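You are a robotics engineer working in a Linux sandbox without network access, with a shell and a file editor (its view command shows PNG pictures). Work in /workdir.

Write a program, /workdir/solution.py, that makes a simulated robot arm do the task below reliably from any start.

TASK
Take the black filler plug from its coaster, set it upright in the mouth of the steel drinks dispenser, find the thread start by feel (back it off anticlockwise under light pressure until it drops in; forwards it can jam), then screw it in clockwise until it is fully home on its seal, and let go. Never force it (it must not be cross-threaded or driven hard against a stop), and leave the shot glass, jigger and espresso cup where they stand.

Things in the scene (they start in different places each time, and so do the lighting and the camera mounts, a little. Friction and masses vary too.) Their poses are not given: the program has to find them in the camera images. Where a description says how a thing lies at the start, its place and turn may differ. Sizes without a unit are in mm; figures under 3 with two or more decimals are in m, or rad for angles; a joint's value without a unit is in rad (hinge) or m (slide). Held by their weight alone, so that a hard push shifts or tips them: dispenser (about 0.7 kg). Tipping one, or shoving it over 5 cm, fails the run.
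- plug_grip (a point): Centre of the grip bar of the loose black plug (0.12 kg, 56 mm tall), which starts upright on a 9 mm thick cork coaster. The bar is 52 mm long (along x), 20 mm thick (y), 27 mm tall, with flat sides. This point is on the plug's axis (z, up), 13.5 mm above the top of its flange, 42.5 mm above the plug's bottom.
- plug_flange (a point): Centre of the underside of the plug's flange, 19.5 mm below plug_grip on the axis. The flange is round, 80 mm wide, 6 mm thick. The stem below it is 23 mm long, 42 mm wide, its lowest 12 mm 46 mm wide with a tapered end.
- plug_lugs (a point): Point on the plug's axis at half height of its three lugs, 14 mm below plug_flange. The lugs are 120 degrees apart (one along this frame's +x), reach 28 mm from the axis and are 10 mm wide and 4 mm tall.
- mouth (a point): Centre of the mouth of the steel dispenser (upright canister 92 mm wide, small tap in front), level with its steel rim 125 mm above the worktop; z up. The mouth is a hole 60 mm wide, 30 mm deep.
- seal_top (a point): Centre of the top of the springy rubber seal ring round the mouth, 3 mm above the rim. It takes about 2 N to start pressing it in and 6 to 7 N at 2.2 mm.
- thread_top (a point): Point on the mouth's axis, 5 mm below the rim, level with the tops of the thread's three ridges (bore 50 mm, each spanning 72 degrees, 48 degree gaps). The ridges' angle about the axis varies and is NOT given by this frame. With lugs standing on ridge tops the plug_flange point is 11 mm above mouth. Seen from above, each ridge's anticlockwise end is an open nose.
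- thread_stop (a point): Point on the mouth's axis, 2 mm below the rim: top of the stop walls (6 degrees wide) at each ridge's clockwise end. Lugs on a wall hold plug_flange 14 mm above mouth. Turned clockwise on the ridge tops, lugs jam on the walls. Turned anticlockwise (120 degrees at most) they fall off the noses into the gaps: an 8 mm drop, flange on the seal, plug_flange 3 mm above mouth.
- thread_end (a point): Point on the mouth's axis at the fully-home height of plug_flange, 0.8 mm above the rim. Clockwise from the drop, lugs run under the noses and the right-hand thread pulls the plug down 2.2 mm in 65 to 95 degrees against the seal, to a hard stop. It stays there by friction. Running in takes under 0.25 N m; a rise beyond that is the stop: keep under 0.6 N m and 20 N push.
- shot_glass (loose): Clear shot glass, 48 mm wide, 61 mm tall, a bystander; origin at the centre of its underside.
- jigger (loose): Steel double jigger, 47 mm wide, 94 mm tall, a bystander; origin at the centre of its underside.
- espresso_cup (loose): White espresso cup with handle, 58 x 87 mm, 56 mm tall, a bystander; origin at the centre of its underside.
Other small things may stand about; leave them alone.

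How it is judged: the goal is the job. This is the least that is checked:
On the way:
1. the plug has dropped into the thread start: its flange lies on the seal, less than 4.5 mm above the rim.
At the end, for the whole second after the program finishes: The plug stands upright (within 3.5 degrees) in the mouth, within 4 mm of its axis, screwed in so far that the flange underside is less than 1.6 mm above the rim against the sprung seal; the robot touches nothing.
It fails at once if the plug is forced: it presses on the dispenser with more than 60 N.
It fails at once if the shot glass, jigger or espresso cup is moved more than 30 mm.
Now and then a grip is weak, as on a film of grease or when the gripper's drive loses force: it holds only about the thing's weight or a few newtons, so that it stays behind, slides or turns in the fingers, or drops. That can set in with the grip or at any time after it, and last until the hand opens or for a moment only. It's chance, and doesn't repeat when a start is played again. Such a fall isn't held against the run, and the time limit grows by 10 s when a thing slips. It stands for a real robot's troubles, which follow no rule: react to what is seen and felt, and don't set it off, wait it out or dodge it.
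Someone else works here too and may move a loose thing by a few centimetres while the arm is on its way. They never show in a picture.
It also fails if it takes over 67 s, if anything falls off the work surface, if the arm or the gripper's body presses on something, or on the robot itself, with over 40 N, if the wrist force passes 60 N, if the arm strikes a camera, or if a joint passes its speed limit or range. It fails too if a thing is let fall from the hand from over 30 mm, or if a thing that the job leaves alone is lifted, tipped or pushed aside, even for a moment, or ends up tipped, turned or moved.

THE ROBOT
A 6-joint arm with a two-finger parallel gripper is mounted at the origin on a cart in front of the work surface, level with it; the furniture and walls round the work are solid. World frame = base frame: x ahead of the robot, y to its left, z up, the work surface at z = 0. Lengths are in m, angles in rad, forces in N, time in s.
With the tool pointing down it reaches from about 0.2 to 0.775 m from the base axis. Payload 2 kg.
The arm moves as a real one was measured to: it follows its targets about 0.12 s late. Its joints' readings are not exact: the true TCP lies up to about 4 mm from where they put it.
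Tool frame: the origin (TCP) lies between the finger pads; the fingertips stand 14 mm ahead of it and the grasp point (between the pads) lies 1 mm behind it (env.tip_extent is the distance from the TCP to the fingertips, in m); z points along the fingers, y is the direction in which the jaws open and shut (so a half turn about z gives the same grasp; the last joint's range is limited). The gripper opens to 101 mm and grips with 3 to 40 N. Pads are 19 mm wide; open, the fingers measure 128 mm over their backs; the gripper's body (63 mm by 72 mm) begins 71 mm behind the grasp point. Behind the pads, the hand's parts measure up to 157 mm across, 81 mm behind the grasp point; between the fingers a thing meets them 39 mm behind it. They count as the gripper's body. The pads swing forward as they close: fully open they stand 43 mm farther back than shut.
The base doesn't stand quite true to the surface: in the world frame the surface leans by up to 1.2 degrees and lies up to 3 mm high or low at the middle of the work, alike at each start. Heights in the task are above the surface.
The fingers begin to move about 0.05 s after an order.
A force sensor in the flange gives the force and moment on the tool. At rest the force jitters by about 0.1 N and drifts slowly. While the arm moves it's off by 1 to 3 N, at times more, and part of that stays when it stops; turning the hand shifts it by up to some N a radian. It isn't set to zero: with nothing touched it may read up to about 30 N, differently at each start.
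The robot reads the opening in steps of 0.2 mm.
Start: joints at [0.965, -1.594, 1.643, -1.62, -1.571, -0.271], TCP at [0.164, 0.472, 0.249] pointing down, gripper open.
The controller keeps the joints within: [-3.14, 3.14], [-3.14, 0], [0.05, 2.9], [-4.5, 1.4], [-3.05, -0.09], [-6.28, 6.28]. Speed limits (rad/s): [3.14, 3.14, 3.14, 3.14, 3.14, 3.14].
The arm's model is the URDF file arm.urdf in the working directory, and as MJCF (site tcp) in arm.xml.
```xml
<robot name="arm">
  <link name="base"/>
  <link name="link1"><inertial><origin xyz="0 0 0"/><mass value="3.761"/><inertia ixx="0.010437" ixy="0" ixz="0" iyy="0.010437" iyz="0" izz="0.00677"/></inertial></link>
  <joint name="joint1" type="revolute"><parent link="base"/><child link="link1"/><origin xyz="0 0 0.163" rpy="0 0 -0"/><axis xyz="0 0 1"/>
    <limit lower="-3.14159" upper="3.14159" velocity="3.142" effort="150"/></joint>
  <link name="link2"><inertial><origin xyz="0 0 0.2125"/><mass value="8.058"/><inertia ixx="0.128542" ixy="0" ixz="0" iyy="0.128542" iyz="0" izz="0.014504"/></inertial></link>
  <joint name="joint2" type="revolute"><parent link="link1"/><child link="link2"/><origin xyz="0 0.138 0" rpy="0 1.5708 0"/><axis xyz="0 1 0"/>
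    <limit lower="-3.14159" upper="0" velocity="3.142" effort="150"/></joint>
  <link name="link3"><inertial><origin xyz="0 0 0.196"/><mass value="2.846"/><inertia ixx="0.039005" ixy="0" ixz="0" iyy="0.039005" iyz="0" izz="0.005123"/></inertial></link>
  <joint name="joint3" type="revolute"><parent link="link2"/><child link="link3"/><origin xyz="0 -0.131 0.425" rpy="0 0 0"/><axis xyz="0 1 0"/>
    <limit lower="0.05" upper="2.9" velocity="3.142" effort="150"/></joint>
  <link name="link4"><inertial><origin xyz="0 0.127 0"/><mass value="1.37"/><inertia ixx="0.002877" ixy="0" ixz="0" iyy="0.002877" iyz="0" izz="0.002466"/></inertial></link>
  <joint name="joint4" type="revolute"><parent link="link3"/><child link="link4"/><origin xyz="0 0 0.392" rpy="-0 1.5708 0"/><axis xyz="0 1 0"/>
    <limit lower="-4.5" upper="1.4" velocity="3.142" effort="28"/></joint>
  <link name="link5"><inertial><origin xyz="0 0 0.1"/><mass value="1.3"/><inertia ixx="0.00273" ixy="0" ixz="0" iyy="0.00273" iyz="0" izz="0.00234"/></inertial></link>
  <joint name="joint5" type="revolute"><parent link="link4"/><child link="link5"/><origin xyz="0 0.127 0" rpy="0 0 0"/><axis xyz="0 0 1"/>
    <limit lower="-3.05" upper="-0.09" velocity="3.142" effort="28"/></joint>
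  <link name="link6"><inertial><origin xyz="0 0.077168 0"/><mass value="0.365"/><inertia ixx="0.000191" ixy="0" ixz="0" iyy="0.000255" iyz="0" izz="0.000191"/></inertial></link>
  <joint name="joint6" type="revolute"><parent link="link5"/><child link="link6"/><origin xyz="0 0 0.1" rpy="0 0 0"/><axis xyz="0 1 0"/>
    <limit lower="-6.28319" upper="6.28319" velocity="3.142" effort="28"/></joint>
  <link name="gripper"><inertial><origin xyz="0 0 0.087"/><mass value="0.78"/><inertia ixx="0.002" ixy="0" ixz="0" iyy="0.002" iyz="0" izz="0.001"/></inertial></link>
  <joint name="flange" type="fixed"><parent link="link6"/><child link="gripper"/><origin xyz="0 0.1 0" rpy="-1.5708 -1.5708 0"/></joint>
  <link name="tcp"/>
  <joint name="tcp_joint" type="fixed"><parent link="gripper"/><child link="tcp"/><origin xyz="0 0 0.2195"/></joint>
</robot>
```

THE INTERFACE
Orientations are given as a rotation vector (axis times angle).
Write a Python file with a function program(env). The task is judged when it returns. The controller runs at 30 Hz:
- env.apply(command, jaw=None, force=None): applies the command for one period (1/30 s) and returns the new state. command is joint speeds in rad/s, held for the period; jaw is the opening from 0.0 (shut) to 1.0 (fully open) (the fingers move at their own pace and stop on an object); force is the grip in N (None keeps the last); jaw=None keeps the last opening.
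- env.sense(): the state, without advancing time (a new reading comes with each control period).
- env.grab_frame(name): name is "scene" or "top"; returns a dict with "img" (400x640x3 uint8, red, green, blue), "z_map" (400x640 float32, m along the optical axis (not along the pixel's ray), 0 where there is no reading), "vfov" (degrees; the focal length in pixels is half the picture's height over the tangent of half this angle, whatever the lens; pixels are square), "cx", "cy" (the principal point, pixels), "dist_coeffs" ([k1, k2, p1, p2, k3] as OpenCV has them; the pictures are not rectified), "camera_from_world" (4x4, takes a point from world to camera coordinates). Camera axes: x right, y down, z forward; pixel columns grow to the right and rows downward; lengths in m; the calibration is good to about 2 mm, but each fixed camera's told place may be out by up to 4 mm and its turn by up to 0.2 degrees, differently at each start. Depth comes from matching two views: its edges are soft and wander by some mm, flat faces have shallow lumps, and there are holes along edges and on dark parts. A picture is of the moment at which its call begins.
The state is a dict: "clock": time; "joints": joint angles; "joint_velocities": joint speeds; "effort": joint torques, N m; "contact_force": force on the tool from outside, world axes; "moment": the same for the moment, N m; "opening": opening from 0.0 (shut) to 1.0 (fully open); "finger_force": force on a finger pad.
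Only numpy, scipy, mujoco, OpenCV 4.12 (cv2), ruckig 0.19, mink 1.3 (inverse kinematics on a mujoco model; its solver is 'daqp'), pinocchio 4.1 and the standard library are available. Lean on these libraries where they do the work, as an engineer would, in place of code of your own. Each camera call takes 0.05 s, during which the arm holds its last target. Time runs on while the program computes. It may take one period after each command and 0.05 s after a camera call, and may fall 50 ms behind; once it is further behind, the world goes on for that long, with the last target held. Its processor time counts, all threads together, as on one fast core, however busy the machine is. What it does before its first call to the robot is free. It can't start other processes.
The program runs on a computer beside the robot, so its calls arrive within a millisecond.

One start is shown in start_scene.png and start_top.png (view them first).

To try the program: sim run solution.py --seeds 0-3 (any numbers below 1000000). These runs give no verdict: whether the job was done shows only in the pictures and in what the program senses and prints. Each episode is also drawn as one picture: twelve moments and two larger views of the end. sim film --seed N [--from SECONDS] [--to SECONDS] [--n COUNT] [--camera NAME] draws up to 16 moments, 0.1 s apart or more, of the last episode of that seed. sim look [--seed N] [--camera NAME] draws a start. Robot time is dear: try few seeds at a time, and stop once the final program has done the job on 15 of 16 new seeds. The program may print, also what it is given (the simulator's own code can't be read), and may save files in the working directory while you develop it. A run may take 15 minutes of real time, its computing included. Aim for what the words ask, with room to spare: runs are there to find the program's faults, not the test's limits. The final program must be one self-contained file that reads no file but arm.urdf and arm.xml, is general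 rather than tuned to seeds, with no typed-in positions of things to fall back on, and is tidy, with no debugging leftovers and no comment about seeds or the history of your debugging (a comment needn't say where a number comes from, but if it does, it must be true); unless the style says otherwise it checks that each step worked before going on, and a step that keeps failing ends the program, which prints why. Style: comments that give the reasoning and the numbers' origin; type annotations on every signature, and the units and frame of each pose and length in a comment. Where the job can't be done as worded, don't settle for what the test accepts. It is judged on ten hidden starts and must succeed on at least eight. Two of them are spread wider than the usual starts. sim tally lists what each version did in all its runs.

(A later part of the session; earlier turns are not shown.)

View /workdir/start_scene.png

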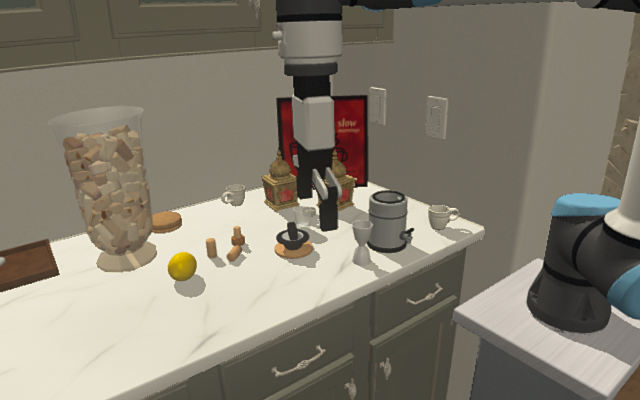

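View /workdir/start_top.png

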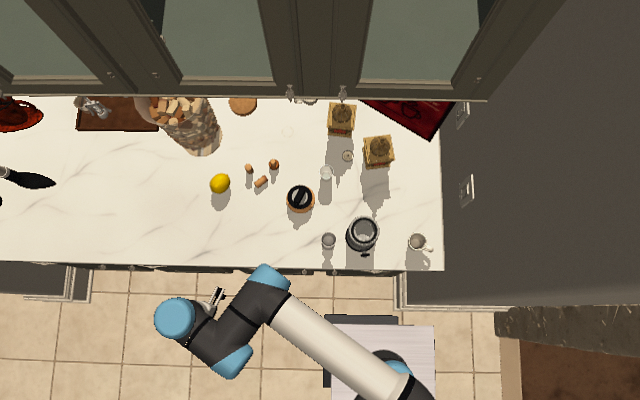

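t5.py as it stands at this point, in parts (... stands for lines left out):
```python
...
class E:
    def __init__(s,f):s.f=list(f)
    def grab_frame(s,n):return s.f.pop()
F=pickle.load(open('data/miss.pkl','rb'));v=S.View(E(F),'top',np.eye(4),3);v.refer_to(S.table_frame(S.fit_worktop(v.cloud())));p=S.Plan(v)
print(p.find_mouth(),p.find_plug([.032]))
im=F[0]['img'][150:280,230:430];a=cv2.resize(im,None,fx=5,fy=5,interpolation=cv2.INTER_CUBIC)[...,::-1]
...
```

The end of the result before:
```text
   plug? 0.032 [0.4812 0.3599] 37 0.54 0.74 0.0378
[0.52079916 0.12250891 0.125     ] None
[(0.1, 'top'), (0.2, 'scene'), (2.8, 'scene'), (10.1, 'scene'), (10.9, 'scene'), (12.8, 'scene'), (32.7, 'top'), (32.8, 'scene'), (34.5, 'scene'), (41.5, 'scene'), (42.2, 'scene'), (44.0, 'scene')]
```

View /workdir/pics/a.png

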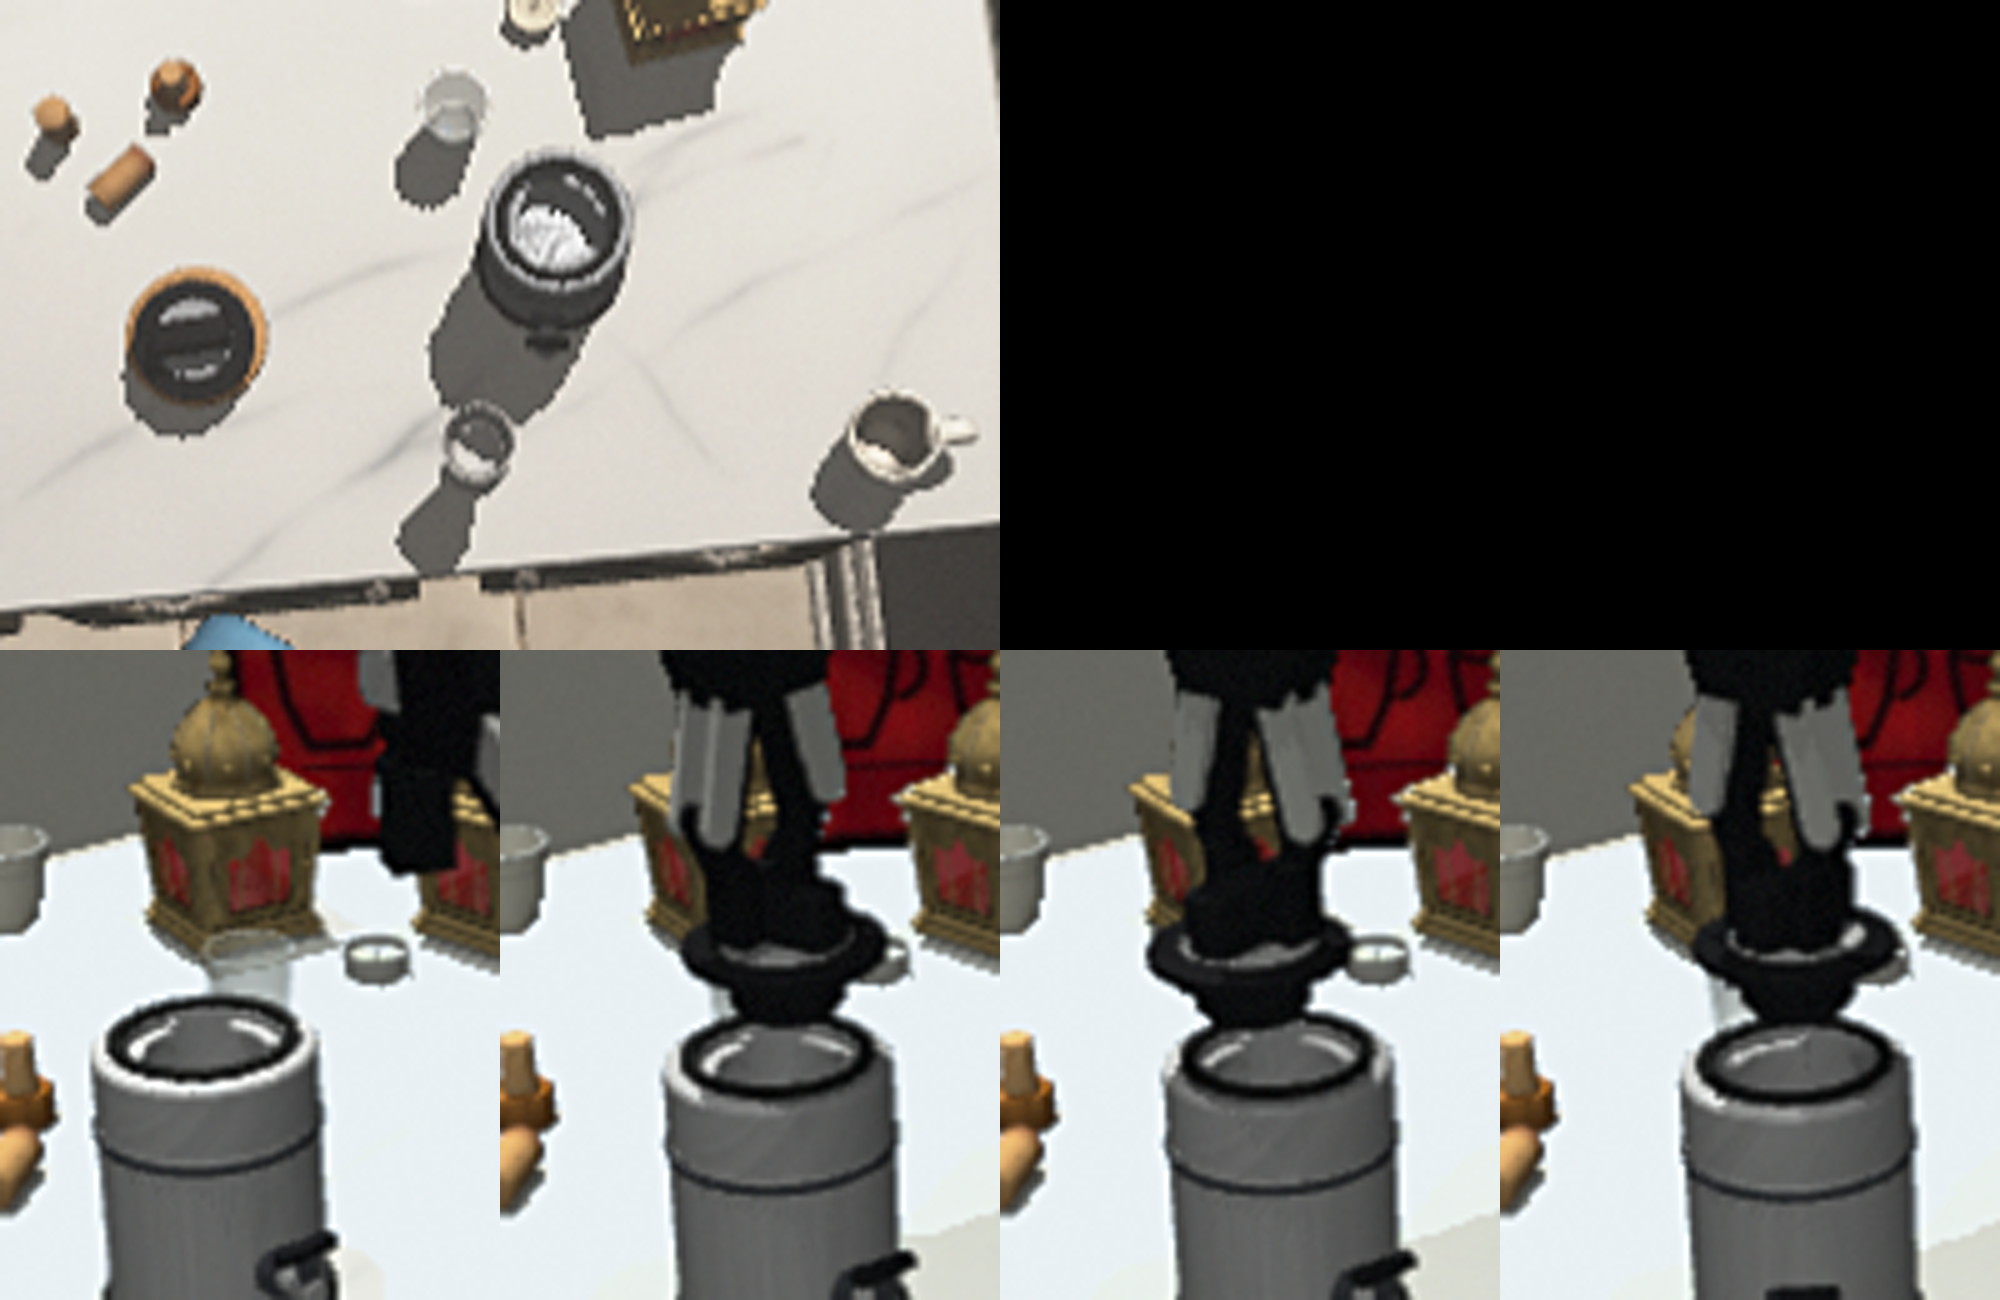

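```bash
cd /workdir; cp solution.py v2.py.bak; python - <<'E'
s=open('solution.py').read()
def R(a,b):
    global s
    assert s.count(a)==1,(s.count(a),a)
    s=s.replace(a,b)
R('''[x, y, z, yaw, pitch, roll] of the TCP in that frame; the tool points straight down when pitch
and roll are 0, yaw is the heading of its x axis (along the gripped bar), anticlockwise from
above, and pitch turns it about the direction in which the jaws close.
''','''[x, y, z, yaw, pitch, roll] of the TCP in that frame. Yaw is the heading of the tool's x axis
(along the gripped bar), anticlockwise from above. Pitch and roll then lean the tool about the
table's y and x axes; with both 0 it points straight down.
''')
R('''    """The plug is still between the fingers, but they no longer hold it firmly."""''','''    """The plug is still between the fingers, but they do not hold it firmly and squarely."""''')
R('''HOVER = 0.050''','''SLIGHT_LEAN = np.radians(1)  # a lean of the hand that the plug can share, rad
HOVER = 0.050''')
R('''            ring, inlay = self.ring_mean(light, 0.029, 0.038), self.ring_mean(light, 0.016, INLAY_RADIUS)
            score = (self.ring_mean(~(abs(height - z - 0.007) > 0.027), 0.0, 0.036)
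                     * self.ring_mean(light < 110, 0.029, 0.038) * (inlay - ring))
''','''            tone = np.log(light + 10)  # shadows leave ratios of brightness much as they are
            score = (self.ring_mean(~(abs(height - z - 0.007) > 0.027), 0.0, 0.036) ** 2
                     * self.ring_mean(light < 110, 0.029, 0.038) ** 2
                     * (self.ring_mean(tone, 0.016, INLAY_RADIUS) - self.ring_mean(tone, 0.029, 0.038)))
''')
R("round(score.max()), round(share","round(float(score.max()), 2), round(share")
R("score.max() > 15 and share > 0.35 and likeness > 0.75","score.max() > 0.15 and share > 0.3 and likeness > 0.5")
R("        seen = self.view.light_at(xy + spots, z)\n","        seen = np.log(self.view.light_at(xy + spots, z) + 10)\n")
R('''    def find_mouth(self)''','''    def wall(self) -> float:
        """y (m) of the wall on the robot's right, at the height of the arm's wrist; -inf if there is none."""
        x, y, z = self.cloud.reshape(-1, 3).T
        high = y[(abs(x - 0.42) < 0.14) & (y < -0.1) & (abs(z - 0.48) < 0.12)]
        return float(np.median(high)) if len(high) > 100 else -np.inf

    def find_mouth(self)''')
R('''class Arm:''','''def attitude(pose: Array) -> Rotation:
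    """The turn of a pose away from the tool pointing straight down with its x axis ahead."""
    return Rotation.from_euler("zyx", pose[3:])


class Arm:''')
R('turn.as_euler("ZYX")','turn.as_euler("zyx")')
R('''    def step(self, pose''','''    def speeds_toward(self, joints: mink.Configuration, pose: Array, period: float) -> Array:
        """Advance a set of joint angles toward a pose for a period (s); returns the speeds (rad/s)."""
        turn = mink.SO3.from_matrix((attitude(pose) * self.DOWN).as_matrix())
        self.task.set_target(self.world_from_table @ mink.SE3.from_rotation_and_translation(turn, pose[:3]))
        speeds = mink.solve_ik(joints, [self.task], period, "daqp", damping=1e-8, limits=self.limits)
        joints.integrate_inplace(speeds, period)
        return speeds

    def forearm_end(self, pose: Array) -> Array:
        """Where the forearm meets the wrist (m) when the hand is at a pose."""
        joints = mink.Configuration(self.model, self.target.q)
        for _ in range(12):
            self.speeds_toward(joints, pose, 0.15)
        return (self.world_from_table.inverse() @ joints.get_transform_frame_to_world("link4", "body")).translation()

    def step(self, pose''')
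R('''        turn = mink.SO3.from_matrix((Rotation.from_euler("ZYX", pose[3:]) * self.DOWN).as_matrix())
        self.task.set_target(self.world_from_table @ mink.SE3.from_rotation_and_translation(turn, pose[:3]))
        speeds = mink.solve_ik(self.target, [self.task], DT, "daqp", damping=1e-8, limits=self.limits)
        self.target.integrate_inplace(speeds, DT)
''','''        speeds = self.speeds_toward(self.target, pose, DT)
''')
R('''def feel_down(self, floor: float, clear_to: float = np.inf) -> float | None:
        """Sink until something is touched: the TCP's height then (m), or None on reaching floor (m).
''','''def feel_down(self, floor: float, clear_to: float) -> bool:
        """Sink until something is touched (True) or the TCP is at the height floor (m).
''')
R('''                return float(self.measured_pose()[2])
        return None
''','''                return True
        return False
''')
s=s[:s.index("@dataclass\nclass Hold")]+'''@dataclass
class Hold:
    """How the plug sits in the hand."""

    lever: Array  # from the TCP to the centre of the flange's underside, m, in the hand's attitude
    heading: float  # yaw at which it was gripped, rad
    gap: float = BAR_WIDTH  # between the pads, m; more than the bar's width if they only straddle it
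    firm: bool = True  # False once the grip has been felt to weaken
    square: bool = True  # False if the plug has slid or may sit askew


class Job:
    """The steps of the task, and what is known so far about the scene."""

    def __init__(self, env: Any) -> None:
        self.env = env
        top, side = View(env, "top", np.eye(4), 3), View(env, "scene", np.eye(4))
        self.world_from_table = table_frame((fit_worktop(top.cloud()) + fit_worktop(side.cloud())) / 2)
        top.refer_to(self.world_from_table)
        side.refer_to(self.world_from_table)
        self.arm = Arm(env, self.world_from_table)
        self.start_pose = self.arm.pose.copy()
        self.side_eye = side.eye  # the side camera's centre, m
        self.room = Plan(top)  # taken while the arm hides none of the furniture
        self.wall_y = self.room.wall()  # m
        # As the top camera has them: the mouth's centre (m), the plug's flange (m) and heading (rad).
        self.mouth = self.room.find_mouth()
        self.plug = self.room.find_plug([COASTER + STEM])
        if self.mouth is None or self.plug is None:
            raise Failure("the top camera does not show both the plug and the dispenser's mouth")
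        # How far from there the side camera sees a thing that has not moved (m, across its ray).
        self.side_shift: Array | None = None
        self.note_side_shift(side)
        self.worktop_z: float | None = None  # the worktop's height as the arm feels it, m
        self.rest: Array | None = None  # a pose in which the held plug stands on coaster or worktop
        self.axis = self.mouth[:2].copy()  # x and y (m) at which the arm must aim the plug
        self.hold: Hold | None = None
        self.in_mouth = False
        self.turned = 0.0  # clockwise since the plug dropped onto the seal, rad
        # Height of the TCP over the flange's underside when the open fingertips touch its top, m.
        self.touch_height = FLANGE + env.tip_extent - TIP_BACK_READY

    def say(self, text: str) -> None:
        """Report progress."""
        print(f"{self.arm.state['clock']:5.1f} s  {text}")

    def view(self, name: str) -> View:
        """A fresh look through a camera, in the table frame."""
        return View(self.env, name, self.world_from_table)

    # Keeping clear of the furniture

    def raised(self, pose: Array, z: float) -> Array:
        """A pose raised to at least z (m), and drawn forward if the wrist would meet the cabinets."""
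        # The wrist, straight above the hand, measures 37 mm in radius; keep 18 mm more.
        return np.array([min(pose[0], self.room.overhang(pose[1]) - 0.055), pose[1], max(pose[2], z), *pose[3:]])

    def roll_at(self, point: Array) -> float:
        """The least roll (rad, 0 or negative) that keeps the forearm off the wall with the TCP at a point (m)."""
        # The forearm's end runs to the right of the hand and touches at 61 mm; keep 9 mm more.
        trial = -0.15
        upright, leaning = (self.arm.forearm_end(np.array([*point, self.arm.pose[3], 0.0, roll]))[1]
                            for roll in (0.0, trial))
        roll = trial * max(self.wall_y + 0.070 - upright, 0.0) / (leaning - upright)
        if roll < -0.26:
            raise Failure("the work is too close to the wall for the arm")
        return roll

    # Finding and gripping the plug

    def note_side_shift(self, side: View) -> None:
        """Record how the two cameras disagree about the mouth, once the side one has it in plain view."""
        if self.side_shift is None:
            shift, score = match_outline(side, SEAL_OUTLINE, self.mouth, reach=0.016)
            if score > CLEAR_MATCH:
                self.side_shift = shift

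    def plug_is_in_place(self) -> bool:
        """Whether the side camera confirms that the plug is where the top camera last saw it."""
        side = self.view("scene")
        self.note_side_shift(side)
        shift, score = match_outline(side, PLUG_OUTLINE, self.plug[0], reach=0.016)
        self.say(f"   side plug {shift * 1e3} {score:.2f} ref {self.side_shift}")  # DEV
        # Undisturbed, plug and mouth agree to 2 mm; 15 mm along the line of sight shows as 5 mm.
        return score > FAIR_MATCH and self.side_shift is not None and np.linalg.norm(shift - self.side_shift) < 0.003

    def look_again(self) -> None:
        """Draw the empty hand back out of the top camera's way and find plug and mouth afresh."""
        arm = self.arm
        if arm.pose[2] < TRAVEL_HEIGHT:
            arm.move_to_height(arm.pose[2] + BAR_HEIGHT, JAW_READY)  # straight up until clear of the bar
            arm.move(self.raised(arm.pose, TRAVEL_HEIGHT))
        near_base = 0.28 * arm.pose[:2] / np.linalg.norm(arm.pose[:2])
        for xy in (near_base, self.start_pose[:2]):
            arm.move(np.array([*xy, arm.pose[2], arm.pose[3], 0.0, 0.0]))
            arm.settle()
            plan = Plan(self.view("top"))
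            undersides = [STEM, COASTER + STEM]
            mouth = plan.find_mouth()
            if mouth is None:  # the plug may be in it or on it
                undersides += [RIM + ON_SEAL, RIM + ON_RIDGE, RIM + ON_SEAL + STEM]
            elif np.linalg.norm(mouth - self.mouth) > 0.001:
                self.mouth, self.side_shift = mouth, None
            self.note_side_shift(self.view("scene"))
            self.plug = plan.find_plug(undersides)
            if self.plug is not None:
                return
        raise GiveUp("no upright plug is to be seen")

    def reach_for_plug(self) -> None:
        """Bring the open fingertips to 12 mm above the bar."""
        arm = self.arm
        flange, heading = self.plug
        point = flange + (self.touch_height + BAR_HEIGHT + 0.012) * UP
        above_bar = np.array([*point, arm.nearest_yaw(heading), 0.0, self.roll_at(point)])
        arm.move_to_height(max(arm.pose[2], point[2]), JAW_READY)
        arm.move(self.raised(above_bar, TRAVEL_HEIGHT), JAW_READY)
        arm.move(above_bar)

    def grip_bar(self, lowest: float, highest: float, gap: float = BAR_WIDTH) -> float:
        """Feel for the flange with the open fingertips, then close on the bar as low as can be.

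        The flange's underside is expected between two heights (m); returns the height felt (m).
        With a gap (m) wider than the bar, the fingers only straddle it.
        """
        arm = self.arm
        arm.tare()
        if not arm.feel_down(lowest + self.touch_height, highest + self.touch_height):
            raise Failure("the fingertips did not meet the flange")
        felt = arm.press(SETTLE_PUSH) - self.touch_height  # this also levels a plug that stands askew
        if felt > highest + 0.003:
            raise Failure("the fingertips met something above the flange")
        arm.move_to_height(felt + self.touch_height + TIP_BACK_READY - TIP_BACK_GRIPPING + TIP_GAP)
        for _ in range(round(0.5 / DT)):
            arm.step(arm.pose, jaw=gap if gap > BAR_WIDTH else 0.0)
            if gap == BAR_WIDTH and arm.history[0]["finger_force"] > 0.5 * GRIP:
                break
        if abs(arm.opening - gap) > 0.003:
            raise Failure(f"the jaws closed to {arm.opening * 1000:.0f} mm, not on the bar")
        self.hold = Hold((felt - arm.pose[2]) * UP, arm.pose[3], gap, square=abs(arm.pose[5]) < SLIGHT_LEAN)
        return felt

    def pick_up(self, check: bool) -> None:
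        """Grip the plug. Someone may move it as the hand comes, so optionally check from close by."""
        self.reach_for_plug()
        if not self.plug_is_in_place() and check:
            self.say("the plug is hidden or has been moved: looking again")
            self.look_again()
            self.reach_for_plug()
        seen = self.plug[0][2]
        expected = seen + (self.worktop_z or 0.0)
        felt = self.grip_bar(expected - 0.011, expected + 0.011)  # cameras and arm err by 4 mm or so each
        if self.worktop_z is None:
            self.worktop_z = felt - seen
        if seen < RIM:
            self.rest = self.arm.pose.copy()
        self.say("gripped the plug")
        self.say(f"   worktop {self.worktop_z * 1000:+.1f} felt {felt - expected:.4f} mouth {self.mouth} wall {self.wall_y:.4f} roll {self.arm.pose[5]:.3f}")  # DEV

    def open_hand(self) -> None:
        """Let go of the plug, which must be standing on something."""
        self.arm.watch, self.hold = None, None
        self.arm.move(self.arm.pose)  # brakes the arm if it is still under way
        self.arm.wait(0.3, jaw=JAW_READY)

    def regrip(self) -> None:
        """Let go of the standing plug and take a fresh hold of the middle of its bar.

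        A hand that must lean cannot turn a gripped plug about the vertical. In the mouth it then
        straddles the bar like a fork, with play for the lean, and presses with a fingertip.
        """
        arm = self.arm
        lean = abs(arm.pose[5])
        fork = self.in_mouth and lean > SLIGHT_LEAN
        centre = self.plug_centre()[:2] if self.in_mouth else arm.pose[:2]
        highest = arm.pose[2] - self.touch_height + 0.003
        self.open_hand()
        arm.move(np.array([*centre, arm.pose[2] + 0.002 + 0.035 * lean, *arm.pose[3:]]))  # the tips reach out 35 mm
        self.grip_bar(highest - BAR_HEIGHT - 0.012, highest + 0.035 * lean,
                      BAR_WIDTH + fork * (0.002 + BAR_HEIGHT * lean))
        if fork:
            self.hold.square = True
        else:
            arm.zero[2] -= PLUG_WEIGHT  # it was tared with the hand empty
        self.say("straddling the bar, to turn it with the hand leaning" if fork else "took a fresh grip")

    def note_grip(self) -> None:
        """Watch on a plug in the air, where a weak grip can only be noted for later."""
        arm, hold = self.arm, self.hold
        if arm.opening < BAR_WIDTH - 0.005:
            raise Dropped("the plug has left the fingers")
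        # A sound grip reads 90 % of the force ordered; a bar that turns pries the jaws apart.
        if arm.opening > hold.gap + 0.002 or (hold.gap == BAR_WIDTH and arm.state["finger_force"] < 0.75 * GRIP):
            hold.firm = False

    def require_grip(self) -> None:
        """Watch on a plug that can be set down at once."""
        self.note_grip()
        if not self.hold.firm:
            raise BadGrip("the grip has gone weak")

    def put_back(self) -> None:
        """Stand the held plug where it was picked up."""
        arm, rest = self.arm, self.rest
        arm.watch = self.note_grip
        if np.linalg.norm(arm.pose[:2] - rest[:2]) > 0.04:
            arm.move_to_height(max(arm.pose[2], self.hover_height()))
            arm.move(self.raised(rest, arm.pose[2]))
        # It may have slid down by nearly the bar's height, so that last stretch is done by feel.
        arm.move(np.array([*rest[:2], min(arm.pose[2], rest[2] + BAR_HEIGHT), *rest[3:]]))
        arm.settle()
        arm.feel_down(rest[2], rest[2] + 0.004)

    # Carrying it and lining it up

    def plug_centre(self) -> Array:
        """The held plug's axis at the height of its lugs (m), by the joint readings."""
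        pose = self.arm.measured_pose()
        return pose[:3] + attitude(pose).apply(self.hold.lever - LUG_DEPTH * UP)

    def height(self) -> float:
        """Height of the held plug's flange above the rim, m."""
        return float(self.plug_centre()[2] + LUG_DEPTH - RIM - self.worktop_z)

    def hover_height(self) -> float:
        """Height of the TCP (m) at which the held plug hovers over the mouth."""
        return RIM + self.worktop_z + HOVER - self.hold.lever[2]

    def pose_over_mouth(self, height: float, yaw: float, roll: float) -> Array:
        """The pose with the plug's lugs centred on the mouth and its flange a height (m) above the rim."""
        pose = np.array([*self.axis, RIM + self.worktop_z + height - LUG_DEPTH, yaw, 0.0, roll])
        pose[:3] -= attitude(pose).apply(self.hold.lever - LUG_DEPTH * UP)
        return pose

    def hover_over_mouth(self, yaw: float) -> tuple[View, Array]:
        """Hold the plug over the mouth at a yaw (rad), following the dispenser if it is moved.

        Returns the side view from there and the seal's shift in it (m).
        """
        for _ in range(3):
            self.axis = self.mouth[:2].copy()
            self.arm.move(self.pose_over_mouth(HOVER, yaw, self.roll_at(self.mouth + HOVER * UP)))
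            self.arm.settle()
            side = self.view("scene")
            shift, score = match_outline(side, SEAL_OUTLINE, self.mouth, reach=0.06)
            self.say(f"   side seal {shift * 1e3} {score:.2f} roll {self.arm.pose[5]:.3f}")  # DEV
            if score < FAIR_MATCH:
                raise Failure("the side camera does not show the mouth")
            if self.side_shift is None:  # hidden until now, so there is only the top camera's word
                self.side_shift = shift
            if np.linalg.norm(shift - self.side_shift) < 0.0015:
                return side, shift
            ray = self.mouth + (shift - self.side_shift) @ side.across(self.mouth) - side.eye
            moved = side.eye + ray * (RIM - side.eye[2]) / ray[2] - self.mouth
            self.mouth = self.mouth + moved
            self.say(f"the dispenser has been moved by {np.linalg.norm(moved) * 1000:.0f} mm")
        raise Failure("the dispenser does not stay in one place")

    def see_held_plug(self, side: View) -> Array:
        """Shift (m) in the side view of the hovering plug's lugs, allowing for it to have swung."""
        lugs = self.mouth + (HOVER - LUG_DEPTH) * UP
        fits = []
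        for degrees in range(-36, 37, 6):
            # Flat pads let it swing only about the line in which they close.
            turn = attitude(self.arm.pose) * Rotation.from_euler("y", degrees, degrees=True)
            shift, score = match_outline(side, PLUG_OUTLINE, lugs + turn.apply(LUG_DEPTH * UP), turn, reach=0.03)
            fits.append((score + 0.05 * (degrees == 0), degrees, shift))  # in a close call it has not
        score, degrees, shift = max(fits, key=lambda fit: fit[0])
        self.say(f"   side held {shift * 1e3} {score:.2f} tilt {degrees} {[round(f[0], 2) for f in fits[4:9]]}")  # DEV
        if score < FAIR_MATCH:
            raise Failure("the side camera does not show the plug in the fingers")
        self.hold.square &= degrees == 0
        return shift

    def carry_and_align(self) -> None:
        """Take the plug over the mouth and measure how it must be held to go in.

        The cameras and the arm are each some mm out and the mouth leaves 2 mm. Seeing plug and
        seal in one picture cancels those errors; two looks a quarter turn apart also tell where
        along the bar the fingers have it, so that it can be turned about its own axis.
        """
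        arm, hold = self.arm, self.hold
        # While it is still over its resting place, a weak grip is best answered by setting it down.
        arm.watch = self.require_grip if np.allclose(arm.pose[:2], self.rest[:2]) else self.note_grip
        arm.move(self.raised(arm.pose, self.hover_height()))
        arm.watch = self.note_grip
        sight = self.mouth - self.side_eye
        first_yaw = arm.nearest_yaw(np.arctan2(sight[1], sight[0]) + np.pi / 4)
        # Least squares for four lengths (m): the top camera's error in x and y, the plug's offset
        # along the bar, and its offset in height. Each equation is (row, value, expected error).
        equations = []
        slid = False
        for yaw in (first_yaw, first_yaw - np.pi / 2):
            side, seal_shift = self.hover_over_mouth(yaw)
            apart = self.see_held_plug(side) - seal_shift
            bar = attitude(arm.pose).apply([1.0, 0.0, 0.0])
            for direction, value in zip(side.across(self.mouth + HOVER * UP), apart):
                equations.append(([*-direction[:2], direction @ bar, direction[2]], value, 0.0005))
            slid |= not hold.firm or abs(apart[1]) > 0.0045  # more than the errors explain
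        hold.square &= not slid
        equations += [([1, 0, 0, 0], 0.0, 0.004), ([0, 1, 0, 0], 0.0, 0.004),
                      ([0, 0, 0, 1], 0.0, 0.02 if slid else 0.001),
                      # That same camera error made the fingers grip the bar off centre.
                      ([np.cos(hold.heading), np.sin(hold.heading), -1, 0], 0.0, 0.0012 if hold.square else 0.003)]
        rows, values, errors = (np.array(column, float) for column in zip(*equations))
        found = np.linalg.lstsq(rows / errors[:, None], values / errors, rcond=None)[0]
        self.axis = self.mouth[:2] + found[:2]
        hold.lever += [found[2], 0.0, found[3] if slid else 0.0]
        self.say("lined up with the mouth")
        self.say(f"   corrections {np.round(found * 1000, 1)} {hold}")  # DEV

    # Working by feel

    def press(self, push: float) -> float:
        """Let the plug come to rest under push (N); returns its height above the rim (m)."""
        self.arm.press(push)
        return self.height()

    def back_off(self, limit: float) -> bool:
        """Turn anticlockwise under light pressure, up to the yaw limit (rad); True once the plug drops."""
        arm = self.arm
        heights: deque[float] = deque(maxlen=12)
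        while arm.pose[3] < limit:
            arm.comply(LIGHT_PUSH, np.radians(25), self.hold.lever)
            heights.append(self.height())
            # Stop as soon as it sinks: the next stop wall is only 26 degrees on.
            if heights[-1] < heights[0] - 0.001:
                return True
            if abs(arm.load[5]) > STOP_TORQUE:
                raise Failure("the plug binds when backed off")
        return False

    def step_off_edge(self, height: float) -> None:
        """Lift the plug off the mouth's edge, where it stands at a height (m), and move it inward."""
        arm = self.arm
        # The moment tells on which side of its axis it stands; the hole is on the other.
        load = np.mean(arm.loads, axis=0) - arm.zero
        centre = self.plug_centre()
        moment = load[3:] - np.cross(centre - arm.measured_pose()[:3], load[:3])
        outward = np.array([-moment[1], moment[0]]) / np.hypot(*moment[:2])
        # The stem only meets the rim when it is over 7 mm out, a lug when it is over 2 mm out.
        self.axis = centre[:2] - outward * (0.005 if height > STEM - 0.002 else 0.002)
        arm.move_to_height(arm.pose[2] + 0.003)
        arm.move(self.pose_over_mouth(height + 0.003, arm.pose[3], arm.pose[5]))
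        arm.settle()

    def set_in_mouth(self) -> None:
        """Lower the plug until its lugs are inside the mouth."""
        arm = self.arm
        arm.move(self.pose_over_mouth(STEM + ON_SEAL + 0.003, arm.pose[3], arm.pose[5]), pace=0.4)
        arm.tare()
        for _ in range(5):
            while arm.load[2] < 1.5 and self.height() > -0.003:  # until something bears its weight
                arm.comply(LIGHT_PUSH)
            self.in_mouth = True
            arm.watch = self.require_grip
            if not self.hold.square or abs(arm.pose[5]) > SLIGHT_LEAN:
                self.press(SETTLE_PUSH)
                self.regrip()  # let go, it rights itself
                return
            height = self.press(LIGHT_PUSH)
            self.say(f"landed {height * 1000:.1f} mm above the rim")
            # Heights are good to about 1.3 mm, too coarse to tell a stop wall from a lug on the rim
            # 2 mm higher. Backing off settles it: the lugs leave a wall within 28 degrees.
            inside = (ON_RIDGE + ON_WALL) / 2
            if inside < height < ON_WALL + 0.0035:
                self.back_off(arm.pose[3] + np.radians(55))
                height = self.press(LIGHT_PUSH)
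            if height < inside:
                return
            self.step_off_edge(height)
        self.in_mouth = False
        raise Failure("the plug keeps landing on the edge of the mouth")

    def is_sprung(self) -> bool:
        """Whether the lightly pressed plug gives under a few N more, as only the seal does."""
        before = self.height()
        for _ in range(round(0.7 / DT)):
            self.arm.comply(RUN_PUSH + 2.0)
        self.say(f"   give {(before - self.height()) * 1e3:.2f}")  # DEV
        return before - self.height() > 0.0006  # about 1.2 mm on the seal, 0.2 mm on steel

    def play(self) -> float:
        """How far the hand turns (rad), on changing direction, before the bar follows."""
        return 2 * (self.hold.gap - BAR_WIDTH) / PAD_WIDTH

    def find_thread_start(self) -> None:
        """Back off until the lugs drop into the gaps and the flange lies on the seal."""
        limit = self.arm.pose[3] + np.radians(135) + self.play()  # 120 degrees at most, and some to spare
        height = previous = self.press(LIGHT_PUSH)
        # A fresh hold may put the height out by some mm, so the 8 mm drop counts as a sign too.
        while not ((height < ON_RIDGE - 0.002 or height < previous - 0.006) and self.is_sprung()):
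            if not self.back_off(limit):
                raise Failure("the plug did not drop in a third of a turn")
            previous, height = height, self.press(LIGHT_PUSH)
            self.say(f"   dropped to {height * 1000:.1f}")  # DEV
        self.say(f"on the seal, {height * 1000:.1f} mm above the rim")

    def run_in(self, push: float) -> bool:
        """Turn clockwise under push (N) until the torque shows the stop; False if it never does.

        The dispenser is so light that at the stop it turns with the plug, before the torque gets
        to STOP_TORQUE. So the stop is also known by a sudden step, from about 0.07 to 0.14 N m.
        """
        arm = self.arm

        def turn(degrees_per_second: float) -> None:
            arm.comply(push, -np.radians(degrees_per_second), self.hold.lever)
            self.turned -= arm.velocity[3] * DT

        # The stop comes after 65 to 95 degrees. Start watching early, and slowly: the arm runs late.
        earliest = max(np.radians(58), self.turned - np.radians(4))
        latest = max(np.radians(105) + self.play(), self.turned + np.radians(50))
        if self.turned > 0:  # resuming, perhaps at the stop: a step only shows after a steady run-up
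            arm.press(push)
            run_up = max(min(self.turned, earliest - np.radians(14) - self.play()), 0.0)
            while self.turned > run_up:
                turn(-25)
        torques: deque[float] = deque(maxlen=18)
        while self.turned < latest:
            turn(28 if self.turned < earliest - np.radians(8) else 16)
            torques.append(arm.load[5])
            recent = np.array(torques)
            if recent[-1] > STOP_TORQUE:
                return True
            if self.turned > earliest and recent[-3:].mean() > np.median(recent[:-3]) + 0.03:
                return True
        return False

    def screw_home(self) -> None:
        """Run the plug in to the stop and check that the thread holds the seal down."""
        push = RUN_PUSH
        for _ in range(3):
            stopped = self.run_in(push)
            self.say(f"turned {np.degrees(self.turned):.0f} degrees " + ("to a stop" if stopped else "and felt no stop"))
            # Pressed onto the rim and eased again, it rises by 0.8 mm when home and 3 mm when loose.
            rim = self.press(FIRM_PUSH)
            gap = self.press(SETTLE_PUSH) - rim
            self.say(f"the flange springs back {gap * 1000:.2f} mm from the rim")
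            if abs(gap - HOME) < 0.0004:
                return
            if gap < HOME:
                self.turned = 0.0
                raise Failure("the plug is not on the seal after all")
            if not stopped:  # the dispenser turned along; a harder push holds it on the worktop
                push = FIRM_PUSH
        raise Failure("the thread does not hold the plug down")

    # The whole job

    def recover(self, trouble: Failure) -> None:
        """Get back to a state from which the job can go on, never letting go in the air."""
        if self.hold is not None and not isinstance(trouble, Dropped):
            if not self.in_mouth:
                self.put_back()
            if isinstance(trouble, BadGrip) or self.turned > 0:
                self.regrip()
                return
        elif self.turned > 0:  # lifting the plug now would lift the dispenser
            self.arm.wait(0.3, jaw=JAW_READY)
            self.arm.move_to_height(self.arm.pose[2] + 0.005)
            self.hold = Hold(-self.touch_height * UP, self.arm.pose[3])
            self.regrip()
            return
        self.in_mouth = False
        self.open_hand()
        self.look_again()

    def finish(self) -> None:
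        """Open the hand and raise it clear."""
        self.open_hand()
        self.arm.move_to_height(self.arm.pose[2] + 0.04)
        self.arm.settle()

    def run(self) -> None:
        """Do the job, taking up to five setbacks."""
        trouble = None
        for _ in range(6):
            try:
                if trouble is not None:
                    self.recover(trouble)
                if self.hold is None:
                    self.pick_up(check=trouble is None)
                if not self.in_mouth:
                    self.carry_and_align()
                    self.set_in_mouth()
                self.arm.watch = self.require_grip
                if self.turned <= 0:
                    self.find_thread_start()
                self.screw_home()
                self.finish()
                self.say("done: the plug is home")
                return
            except Failure as error:
                trouble = error
                self.say(str(error))
        if self.in_mouth:
            self.finish()
        raise GiveUp(f"too many setbacks, the last: {trouble}")


def program(env: Any) -> None:
    """Entry point."""
    try:
        Job(env).run()
    except (Failure, GiveUp) as trouble:
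        print(f"Stopped: {trouble}")
'''
R('''

# ---------------------------------------------------------------------------------------- job''','''
    def comply(self, push: float, spin: float = 0.0, lever: Array = UP) -> None:
        """One period of pressing down with push (N) and turning at spin (rad/s).

        The turn is about a line along the tool, through the point that lever (m, in the hand's
        attitude) leads to from the TCP.
        """
        force = self.load[:3]
        # The arm gives about 1 mm per 11 N and runs 0.15 s late: 0.45 mm/s per N settles without
        # bouncing. With nothing under it the hand sinks at 7 mm/s.
        rise = np.clip(0.00045 * (force[2] - push), -0.004, 0.004) + np.interp(force[2], [1.0, 1.8], [-0.0055, 0.0])
        rise = max(rise, self.velocity[2] - 0.04 * DT, -0.007)
        # Give way sideways, since some 3 N would shift the dispenser; friction alone makes up to 0.8 N.
        size = np.linalg.norm(force[:2])
        slide = force[:2] / max(size, 0.8) * np.clip(0.0008 * (size - 0.8), 0.0, 0.004)
        spin = np.clip(spin, self.velocity[3] - 2.5 * DT, self.velocity[3] + 2.5 * DT)
        velocity = np.append(slide, rise) - spin * attitude(self.pose).apply(np.cross(UP, lever))
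        self.step(self.pose + DT * np.concatenate([velocity, [spin, 0.0, 0.0]]))

    def press(self, push: float) -> float:
        """Sink or rise until the hand rests under push (N); returns the TCP's height (m)."""
        floor = self.pose[2] - 0.03
        heights: deque[float] = deque(maxlen=7)
        for _ in range(round(8 / DT)):
            self.comply(push)
            heights.append(float(self.measured_pose()[2]))
            if heights[-1] < floor:
                break
            if len(heights) == heights.maxlen and np.ptp(heights) < 0.00012 and abs(self.load[2] - push) < 0.8:
                return heights[-1]
        raise Failure("the hand finds nothing firm to press on")


# ---------------------------------------------------------------------------------------- job''')
R("class WeakGrip(","class BadGrip(")
R('''they do not hold it firmly and squarely."""''','''they no longer hold it firmly."""''')
s=s.replace("BadGrip","WeakGrip")
R('''    """The plug has left the fingers."""
''','''    """The plug has left the fingers."""


class GiveUp(Exception):
    """Trying again would not help; the message says why."""
''')
R('''    """A step did not work; the message says why."""''','''    """A step did not work and may be tried again; the message says why."""''')
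R("REST_PUSH = 2.0  # too little to press the seal in","SETTLE_PUSH = 2.2  # hardly presses the seal in")
R("BAR_HEIGHT = 0.027\n","LUG_DEPTH = 0.014  # below the flange\nBAR_HEIGHT = 0.027\n")
R("JAW_SPAN = 0.101  # fully open\n","JAW_SPAN = 0.101  # fully open\nPAD_WIDTH = 0.019\n")
R("self.cloud = cloud = view.cloud()","self.cloud = cloud = view.cloud()")
open('solution.py','w').write(s)
E
cat > t6.py <<'E'
import pickle,glob,numpy as np,cv2,solution as S
class E:
    def __init__(s,f):s.f=list(f)
    def grab_frame(s,n):return s.f.pop()
sets=[pickle.load(open('data/miss.pkl','rb'))]
for fn in glob.glob('data/r_*'):
    d=pickle.load(open(fn,'rb'));T=[f for t,n,f in d['frames'] if n=='top']
    for f in T:f['z_map']=f['z_map'].astype('f4')
    sets.append([T[0]])
    if fn[7:13] in('182305','199591','222242'):sets.append(['lost',T[1]])
for F in sets:
    lost=F[0]=='lost';F=F[lost:]
    v=S.View(E(F),'top',np.eye(4),len(F));v.refer_to(S.table_frame(S.fit_worktop(v.cloud())));p=S.Plan(v)
    if lost:print('LOST');print(p.find_plug([.023,.032,.128,.136,.151]))
    else:print(round(p.wall(),4),end='');r=p.find_plug([.032]);assert r is not None and p.find_mouth() is not None
E
python t6.py; bash go.sh 25,120,114,24 | grep -v "plug?\|printed\|lined up\|gripped"
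```

```text
-0.1958   plug? 0.032 [0.4812 0.3599] 0.37 0.54 0.78 0.0378
-0.1972   plug? 0.032 [0.517  0.0429] 0.6 0.58 0.9 0.0372
-0.1989   plug? 0.032 [ 0.5757 -0.0286] 0.75 0.64 0.92 0.0373
-0.1939   plug? 0.032 [0.5943 0.1677] 0.87 0.63 0.9 0.0369
-0.1965   plug? 0.032 [0.4183 0.3031] 1.04 0.6 0.97 0.0387
-0.1956   plug? 0.032 [0.5238 0.1813] 0.75 0.62 0.95 0.0392
LOST
   plug? 0.023 [0.5236 0.369 ] 0.04 0.34 0.46 0.1457
   plug? 0.032 [0.5217 0.368 ] 0.04 0.34 0.46 0.1457
   plug? 0.128 [0.5011 0.3571] 0.32 0.33 0.51 0.1356
   plug? 0.136 [0.4995 0.3561] 0.39 0.33 0.52 0.1356
   plug? 0.151 [0.4962 0.3544] 0.25 0.33 0.53 0.1296
(array([0.50108244, 0.35709442, 0.128     ]), 0.03490658503988659)
-0.197   plug? 0.032 [0.4845 0.2645] 0.86 0.66 0.93 0.0399
-0.1996   plug? 0.032 [0.4408 0.301 ] 0.89 0.6 0.9 0.0388
-0.2003   plug? 0.032 [0.4893 0.1515] 0.78 0.64 0.93 0.0366
-0.1985   plug? 0.032 [0.4303 0.272 ] 0.71 0.6 0.92 0.0377
-0.1936   plug? 0.032 [0.502  0.0211] 0.92 0.69 0.96 0.0394
LOST
   plug? 0.023 [ 0.7346 -0.2022] 0.05 0.23 0.58 0.0642
   plug? 0.032 [ 0.7343 -0.1997] 0.05 0.26 0.59 0.0622
   plug? 0.128 [0.4861 0.2608] 0.14 0.69 0.02 0.1212
   plug? 0.136 [0.4845 0.2604] 0.07 0.68 0.02 0.1212
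   plug? 0.151 [ 0.7807 -0.1277] 0.05 0.31 0.11 0.1442
None
-0.2012   plug? 0.032 [0.4187 0.3455] 0.89 0.64 0.92 0.0395
-0.1998   plug? 0.032 [0.515  0.0257] 0.87 0.64 0.97 0.0374
-0.1976   plug? 0.032 [0.4276 0.4309] 0.8 0.68 0.92 0.0395
-0.1916   plug? 0.032 [0.5072 0.0227] 0.56 0.67 0.95 0.0396
-0.191   plug? 0.032 [0.4033 0.2297] 0.7 0.66 0.91 0.0369
-0.1955   plug? 0.032 [0.4376 0.0268] 0.33 0.62 0.82 0.0372
-0.2004   plug? 0.032 [0.4845 0.3105] 0.47 0.61 0.97 0.0387
-0.198   plug? 0.032 [0.5019 0.1841] 0.42 0.66 0.92 0.0405
-0.1977   plug? 0.032 [0.513 0.078] 0.52 0.62 0.84 0.0362
-0.1981   plug? 0.032 [0.5474 0.1516] 0.52 0.6 0.95 0.0398
-0.2002   plug? 0.032 [ 0.4391 -0.0482] 0.58 0.67 0.9 0.038
-0.2047   plug? 0.032 [0.5151 0.1087] 0.93 0.63 0.87 0.0376
-0.1933   plug? 0.032 [0.5654 0.2859] 0.4 0.61 0.96 0.037
-0.2012   plug? 0.032 [0.4282 0.3222] 0.56 0.57 0.91 0.0371
-0.1964   plug? 0.032 [0.4393 0.411 ] 0.88 0.66 0.97 0.0391
LOST
   plug? 0.023 [ 0.7434 -0.1883] 0.05 0.14 0.44 0.0193
   plug? 0.032 [ 0.7783 -0.1397] 0.05 0.18 0.04 0.0891
   plug? 0.128 [0.527  0.0398] 0.1 0.73 0.1 0.1085
   plug? 0.136 [ 0.7819 -0.1359] 0.09 0.26 0.11 0.1503
   plug? 0.151 [ 0.7774 -0.1397] 0.09 0.26 -0.14 0.1529
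None
-0.195   plug? 0.032 [0.5029 0.3048] 0.58 0.64 0.97 0.0404
-0.1978   plug? 0.032 [0.422  0.4239] 0.5 0.66 0.9 0.0376
-0.202   plug? 0.032 [0.5609 0.102 ] 0.72 0.59 0.91 0.0362
-0.1971   plug? 0.032 [0.4078 0.2272] 0.53 0.68 0.97 0.0382
-0.1952   plug? 0.032 [0.427  0.3342] 0.34 0.64 0.97 0.036
seed 25: ran (35.78 s, 0.6 s of it while the program computed)
  peaks (forces smoothed over 0.04 s; joint_speed as a share of its limit): {'wrist_N': 12.5, 'joint_speed': 0.63}
      2.6 s     side plug [4.2 2.6] 0.99 ref [0.0054 0.0032]
      7.6 s     worktop +1.3 felt 0.0013 mouth [ 0.5735 -0.0829  0.125 ] wall -0.1977 roll -0.000
      9.8 s     side seal [5.6 3.2] 0.96 roll -0.158
      9.8 s     side held [6.6 4. ] 0.97 tilt 0 [0.81, 0.86, 0.97, 0.75, 0.46]
     11.6 s     side seal [5.6 3.4] 0.95 roll -0.158
     11.6 s     side held [9.8 4.6] 0.93 tilt 0 [0.78, 0.83, 0.93, 0.8, 0.61]
     11.6 s     corrections [ 1.9  1.7  2.2 -1.6] Hold(lever=array([ 0.0022,  0.    , -0.0211]), heading=np.float64(1.2217304763960308), gap=0.02, firm=False, square=np.False_)
     14.5 s  the grip has gone weak
     19.5 s  straddling the bar, to turn it with the hand leaning
     22.1 s     dropped to 10.9
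     26.1 s     dropped to 3.7
     26.8 s     give 1.19
     26.8 s  on the seal, 3.7 mm above the rim
     31.7 s  turned 100 degrees to a stop
     33.3 s  the flange springs back 0.88 mm from the rim
     34.5 s  done: the plug is home
    log 217559
seed 120: ran (40.53 s, 0.57 s of it while the program computed)
  peaks (forces smoothed over 0.04 s; joint_speed as a share of its limit): {'wrist_N': 12.53, 'joint_speed': 0.79}
      2.5 s     side plug [-4.  -2.4] 0.95 ref [-0.0036 -0.0022]
      7.4 s     worktop +2.3 felt 0.0023 mouth [ 0.4881 -0.0843  0.125 ] wall -0.2036 roll -0.000
     10.1 s     side seal [-3.4 -1.8] 0.98 roll -0.109
     10.1 s     side held [ 1.4 -4. ] 0.97 tilt 0 [0.52, 0.78, 0.97, 0.84, 0.78]
     12.0 s     side seal [-3.4 -1.8] 0.98 roll -0.109
     12.0 s     side held [ 1.2 -4.2] 0.99 tilt 0 [0.55, 0.79, 0.99, 0.86, 0.8]
     12.0 s     corrections [1.8 5.2 0.1 1.4] Hold(lever=array([ 0.0001,  0.    , -0.0195]), heading=np.float64(2.722713633111154), gap=0.02, firm=True, square=np.True_)
     20.8 s  straddling the bar, to turn it with the hand leaning
     23.7 s     dropped to 8.6
     24.4 s     give 0.28
     28.9 s     dropped to 0.5
     29.6 s     give 1.27
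     29.6 s  on the seal, 0.5 mm above the rim
     36.7 s  turned 135 degrees and felt no stop
     38.1 s  the flange springs back 0.67 mm from the rim
     39.2 s  done: the plug is home
    log 173392
seed 114: stopped at 67.00 s: out of time (67.0 s, 1.57 s of it while the program computed)
  peaks (forces smoothed over 0.04 s; joint_speed as a share of its limit): {'wrist_N': 6.86, 'joint_speed': 0.63}
      2.9 s     side plug [-10.    2.8] 0.97 ref [-0.0096  0.0012]
      7.8 s     worktop +2.0 felt 0.0020 mouth [0.3943 0.3304 0.125 ] wall -0.1989 roll -0.045
     10.3 s     side seal [-10.    1.4] 0.95 roll -0.000
     10.3 s     side held [-8.2 -0.4] 0.87 tilt 0 [0.78, 0.82, 0.87, 0.51, 0.5]
     12.1 s     side seal [-10.    1.6] 0.98 roll -0.000
     12.1 s     side held [ 4.4 -0.6] 0.82 tilt 0 [0.72, 0.8, 0.82, 0.51, 0.44]
     12.1 s     corrections [6.  5.6 8.9 0.2] Hold(lever=array([ 0.0089,  0.    , -0.0195]), heading=np.float64(0.1047197551196597), gap=0.02, firm=True, square=np.False_)
     19.9 s  took a fresh grip
     25.9 s  the plug did not drop in a third of a turn
     30.1 s     side plug [-9.8  0.6] 0.87 ref [-0.0096  0.0012]
     35.5 s     worktop +2.0 felt -0.0011 mouth [0.3943 0.3304 0.125 ] wall -0.1989 roll -0.000
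     37.2 s     side seal [-12.6   3.2] 0.99 roll -0.000
     37.2 s  the dispenser has been moved by 6 mm
     37.9 s     side seal [-9.8  1.4] 0.99 roll 0.000
     37.9 s     side held [-13.8  -5.6] 0.79 tilt -12 [0.79, 0.77, 0.77, 0.51, 0.55]
     39.6 s     side seal [-9.6  1.2] 0.99 roll -0.000
     39.6 s     side held [ 5.6 -1.2] 0.83 tilt 0 [0.76, 0.82, 0.83, 0.47, 0.58]
     39.6 s     corrections [ 3.6  4.4 13.4  1.4] Hold(lever=array([ 0.0134,  0.    , -0.0181]), heading=np.float64(0.9250245035569944), gap=0.02, firm=True, square=np.False_)
     46.9 s  took a fresh grip
     52.6 s  the plug did not drop in a third of a turn
     56.8 s     side plug [-11.   -0.2] 0.60 ref [-0.0096  0.0012]
     62.2 s     worktop +2.0 felt 0.0001 mouth [0.3922 0.3355 0.125 ] wall -0.1989 roll 0.000
     63.8 s     side seal [-8.4  4.4] 0.94 roll -0.000
     63.8 s  the dispenser has been moved by 8 mm
     64.5 s     side seal [-9.6  1.4] 0.94 roll 0.000
     64.5 s     side held [-8.2  2.2] 0.86 tilt -6 [0.8, 0.86, 0.82, 0.56, 0.44]
     66.3 s     side seal [-9.6  1.4] 0.94 roll -0.000
     66.3 s     side held [5.2 3.2] 0.88 tilt -6 [0.79, 0.88, 0.8, 0.5, 0.43]
     66.3 s     corrections [10.4  2.5  9.4 -1.1] Hold(lever=array([ 0.0094,  0.    , -0.0195]), heading=np.float64(0.9250245035569948), gap=0.02, firm=True, square=np.False_)
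    log 181589
seed 24: ran (33.91 s, 0.56 s of it while the program computed)
  peaks (forces smoothed over 0.04 s; joint_speed as a share of its limit): {'wrist_N': 11.25, 'joint_speed': 0.82}; upsets: ['dispenser was moved 35 mm at 1.3 s']
      2.8 s     side plug [ 0.2 -1.4] 0.95 ref [ 0.0014 -0.0002]
      7.7 s     worktop +1.8 felt 0.0018 mouth [0.4444 0.386  0.125 ] wall -0.1929 roll -0.000
     10.3 s     side seal [29.8  7.8] 0.99 roll -0.000
     10.3 s  the dispenser has been moved by 34 mm
     11.2 s     side seal [1.4 0. ] 0.92 roll -0.000
     11.2 s     side held [5.6 6. ] 0.98 tilt 0 [0.71, 0.79, 0.98, 0.74, 0.5]
     12.9 s     side seal [1.4 0.4] 0.92 roll -0.000
     12.9 s     side held [-6.8  6.2] 0.94 tilt 0 [0.69, 0.87, 0.94, 0.69, 0.55]
     12.9 s     corrections [ 3.1 -4.7 -8.7 -1.7] Hold(lever=array([-0.0087,  0.    , -0.0212]), heading=np.float64(2.2165681500327983), gap=0.02, firm=True, square=np.False_)
     20.7 s  took a fresh grip
     23.9 s     dropped to 9.0
     24.6 s     give 1.26
     24.6 s  on the seal, 9.0 mm above the rim
     29.9 s  turned 105 degrees and felt no stop
     31.4 s  the flange springs back 0.89 mm from the rim
     32.6 s  done: the plug is home
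    log 212779
4 run
```

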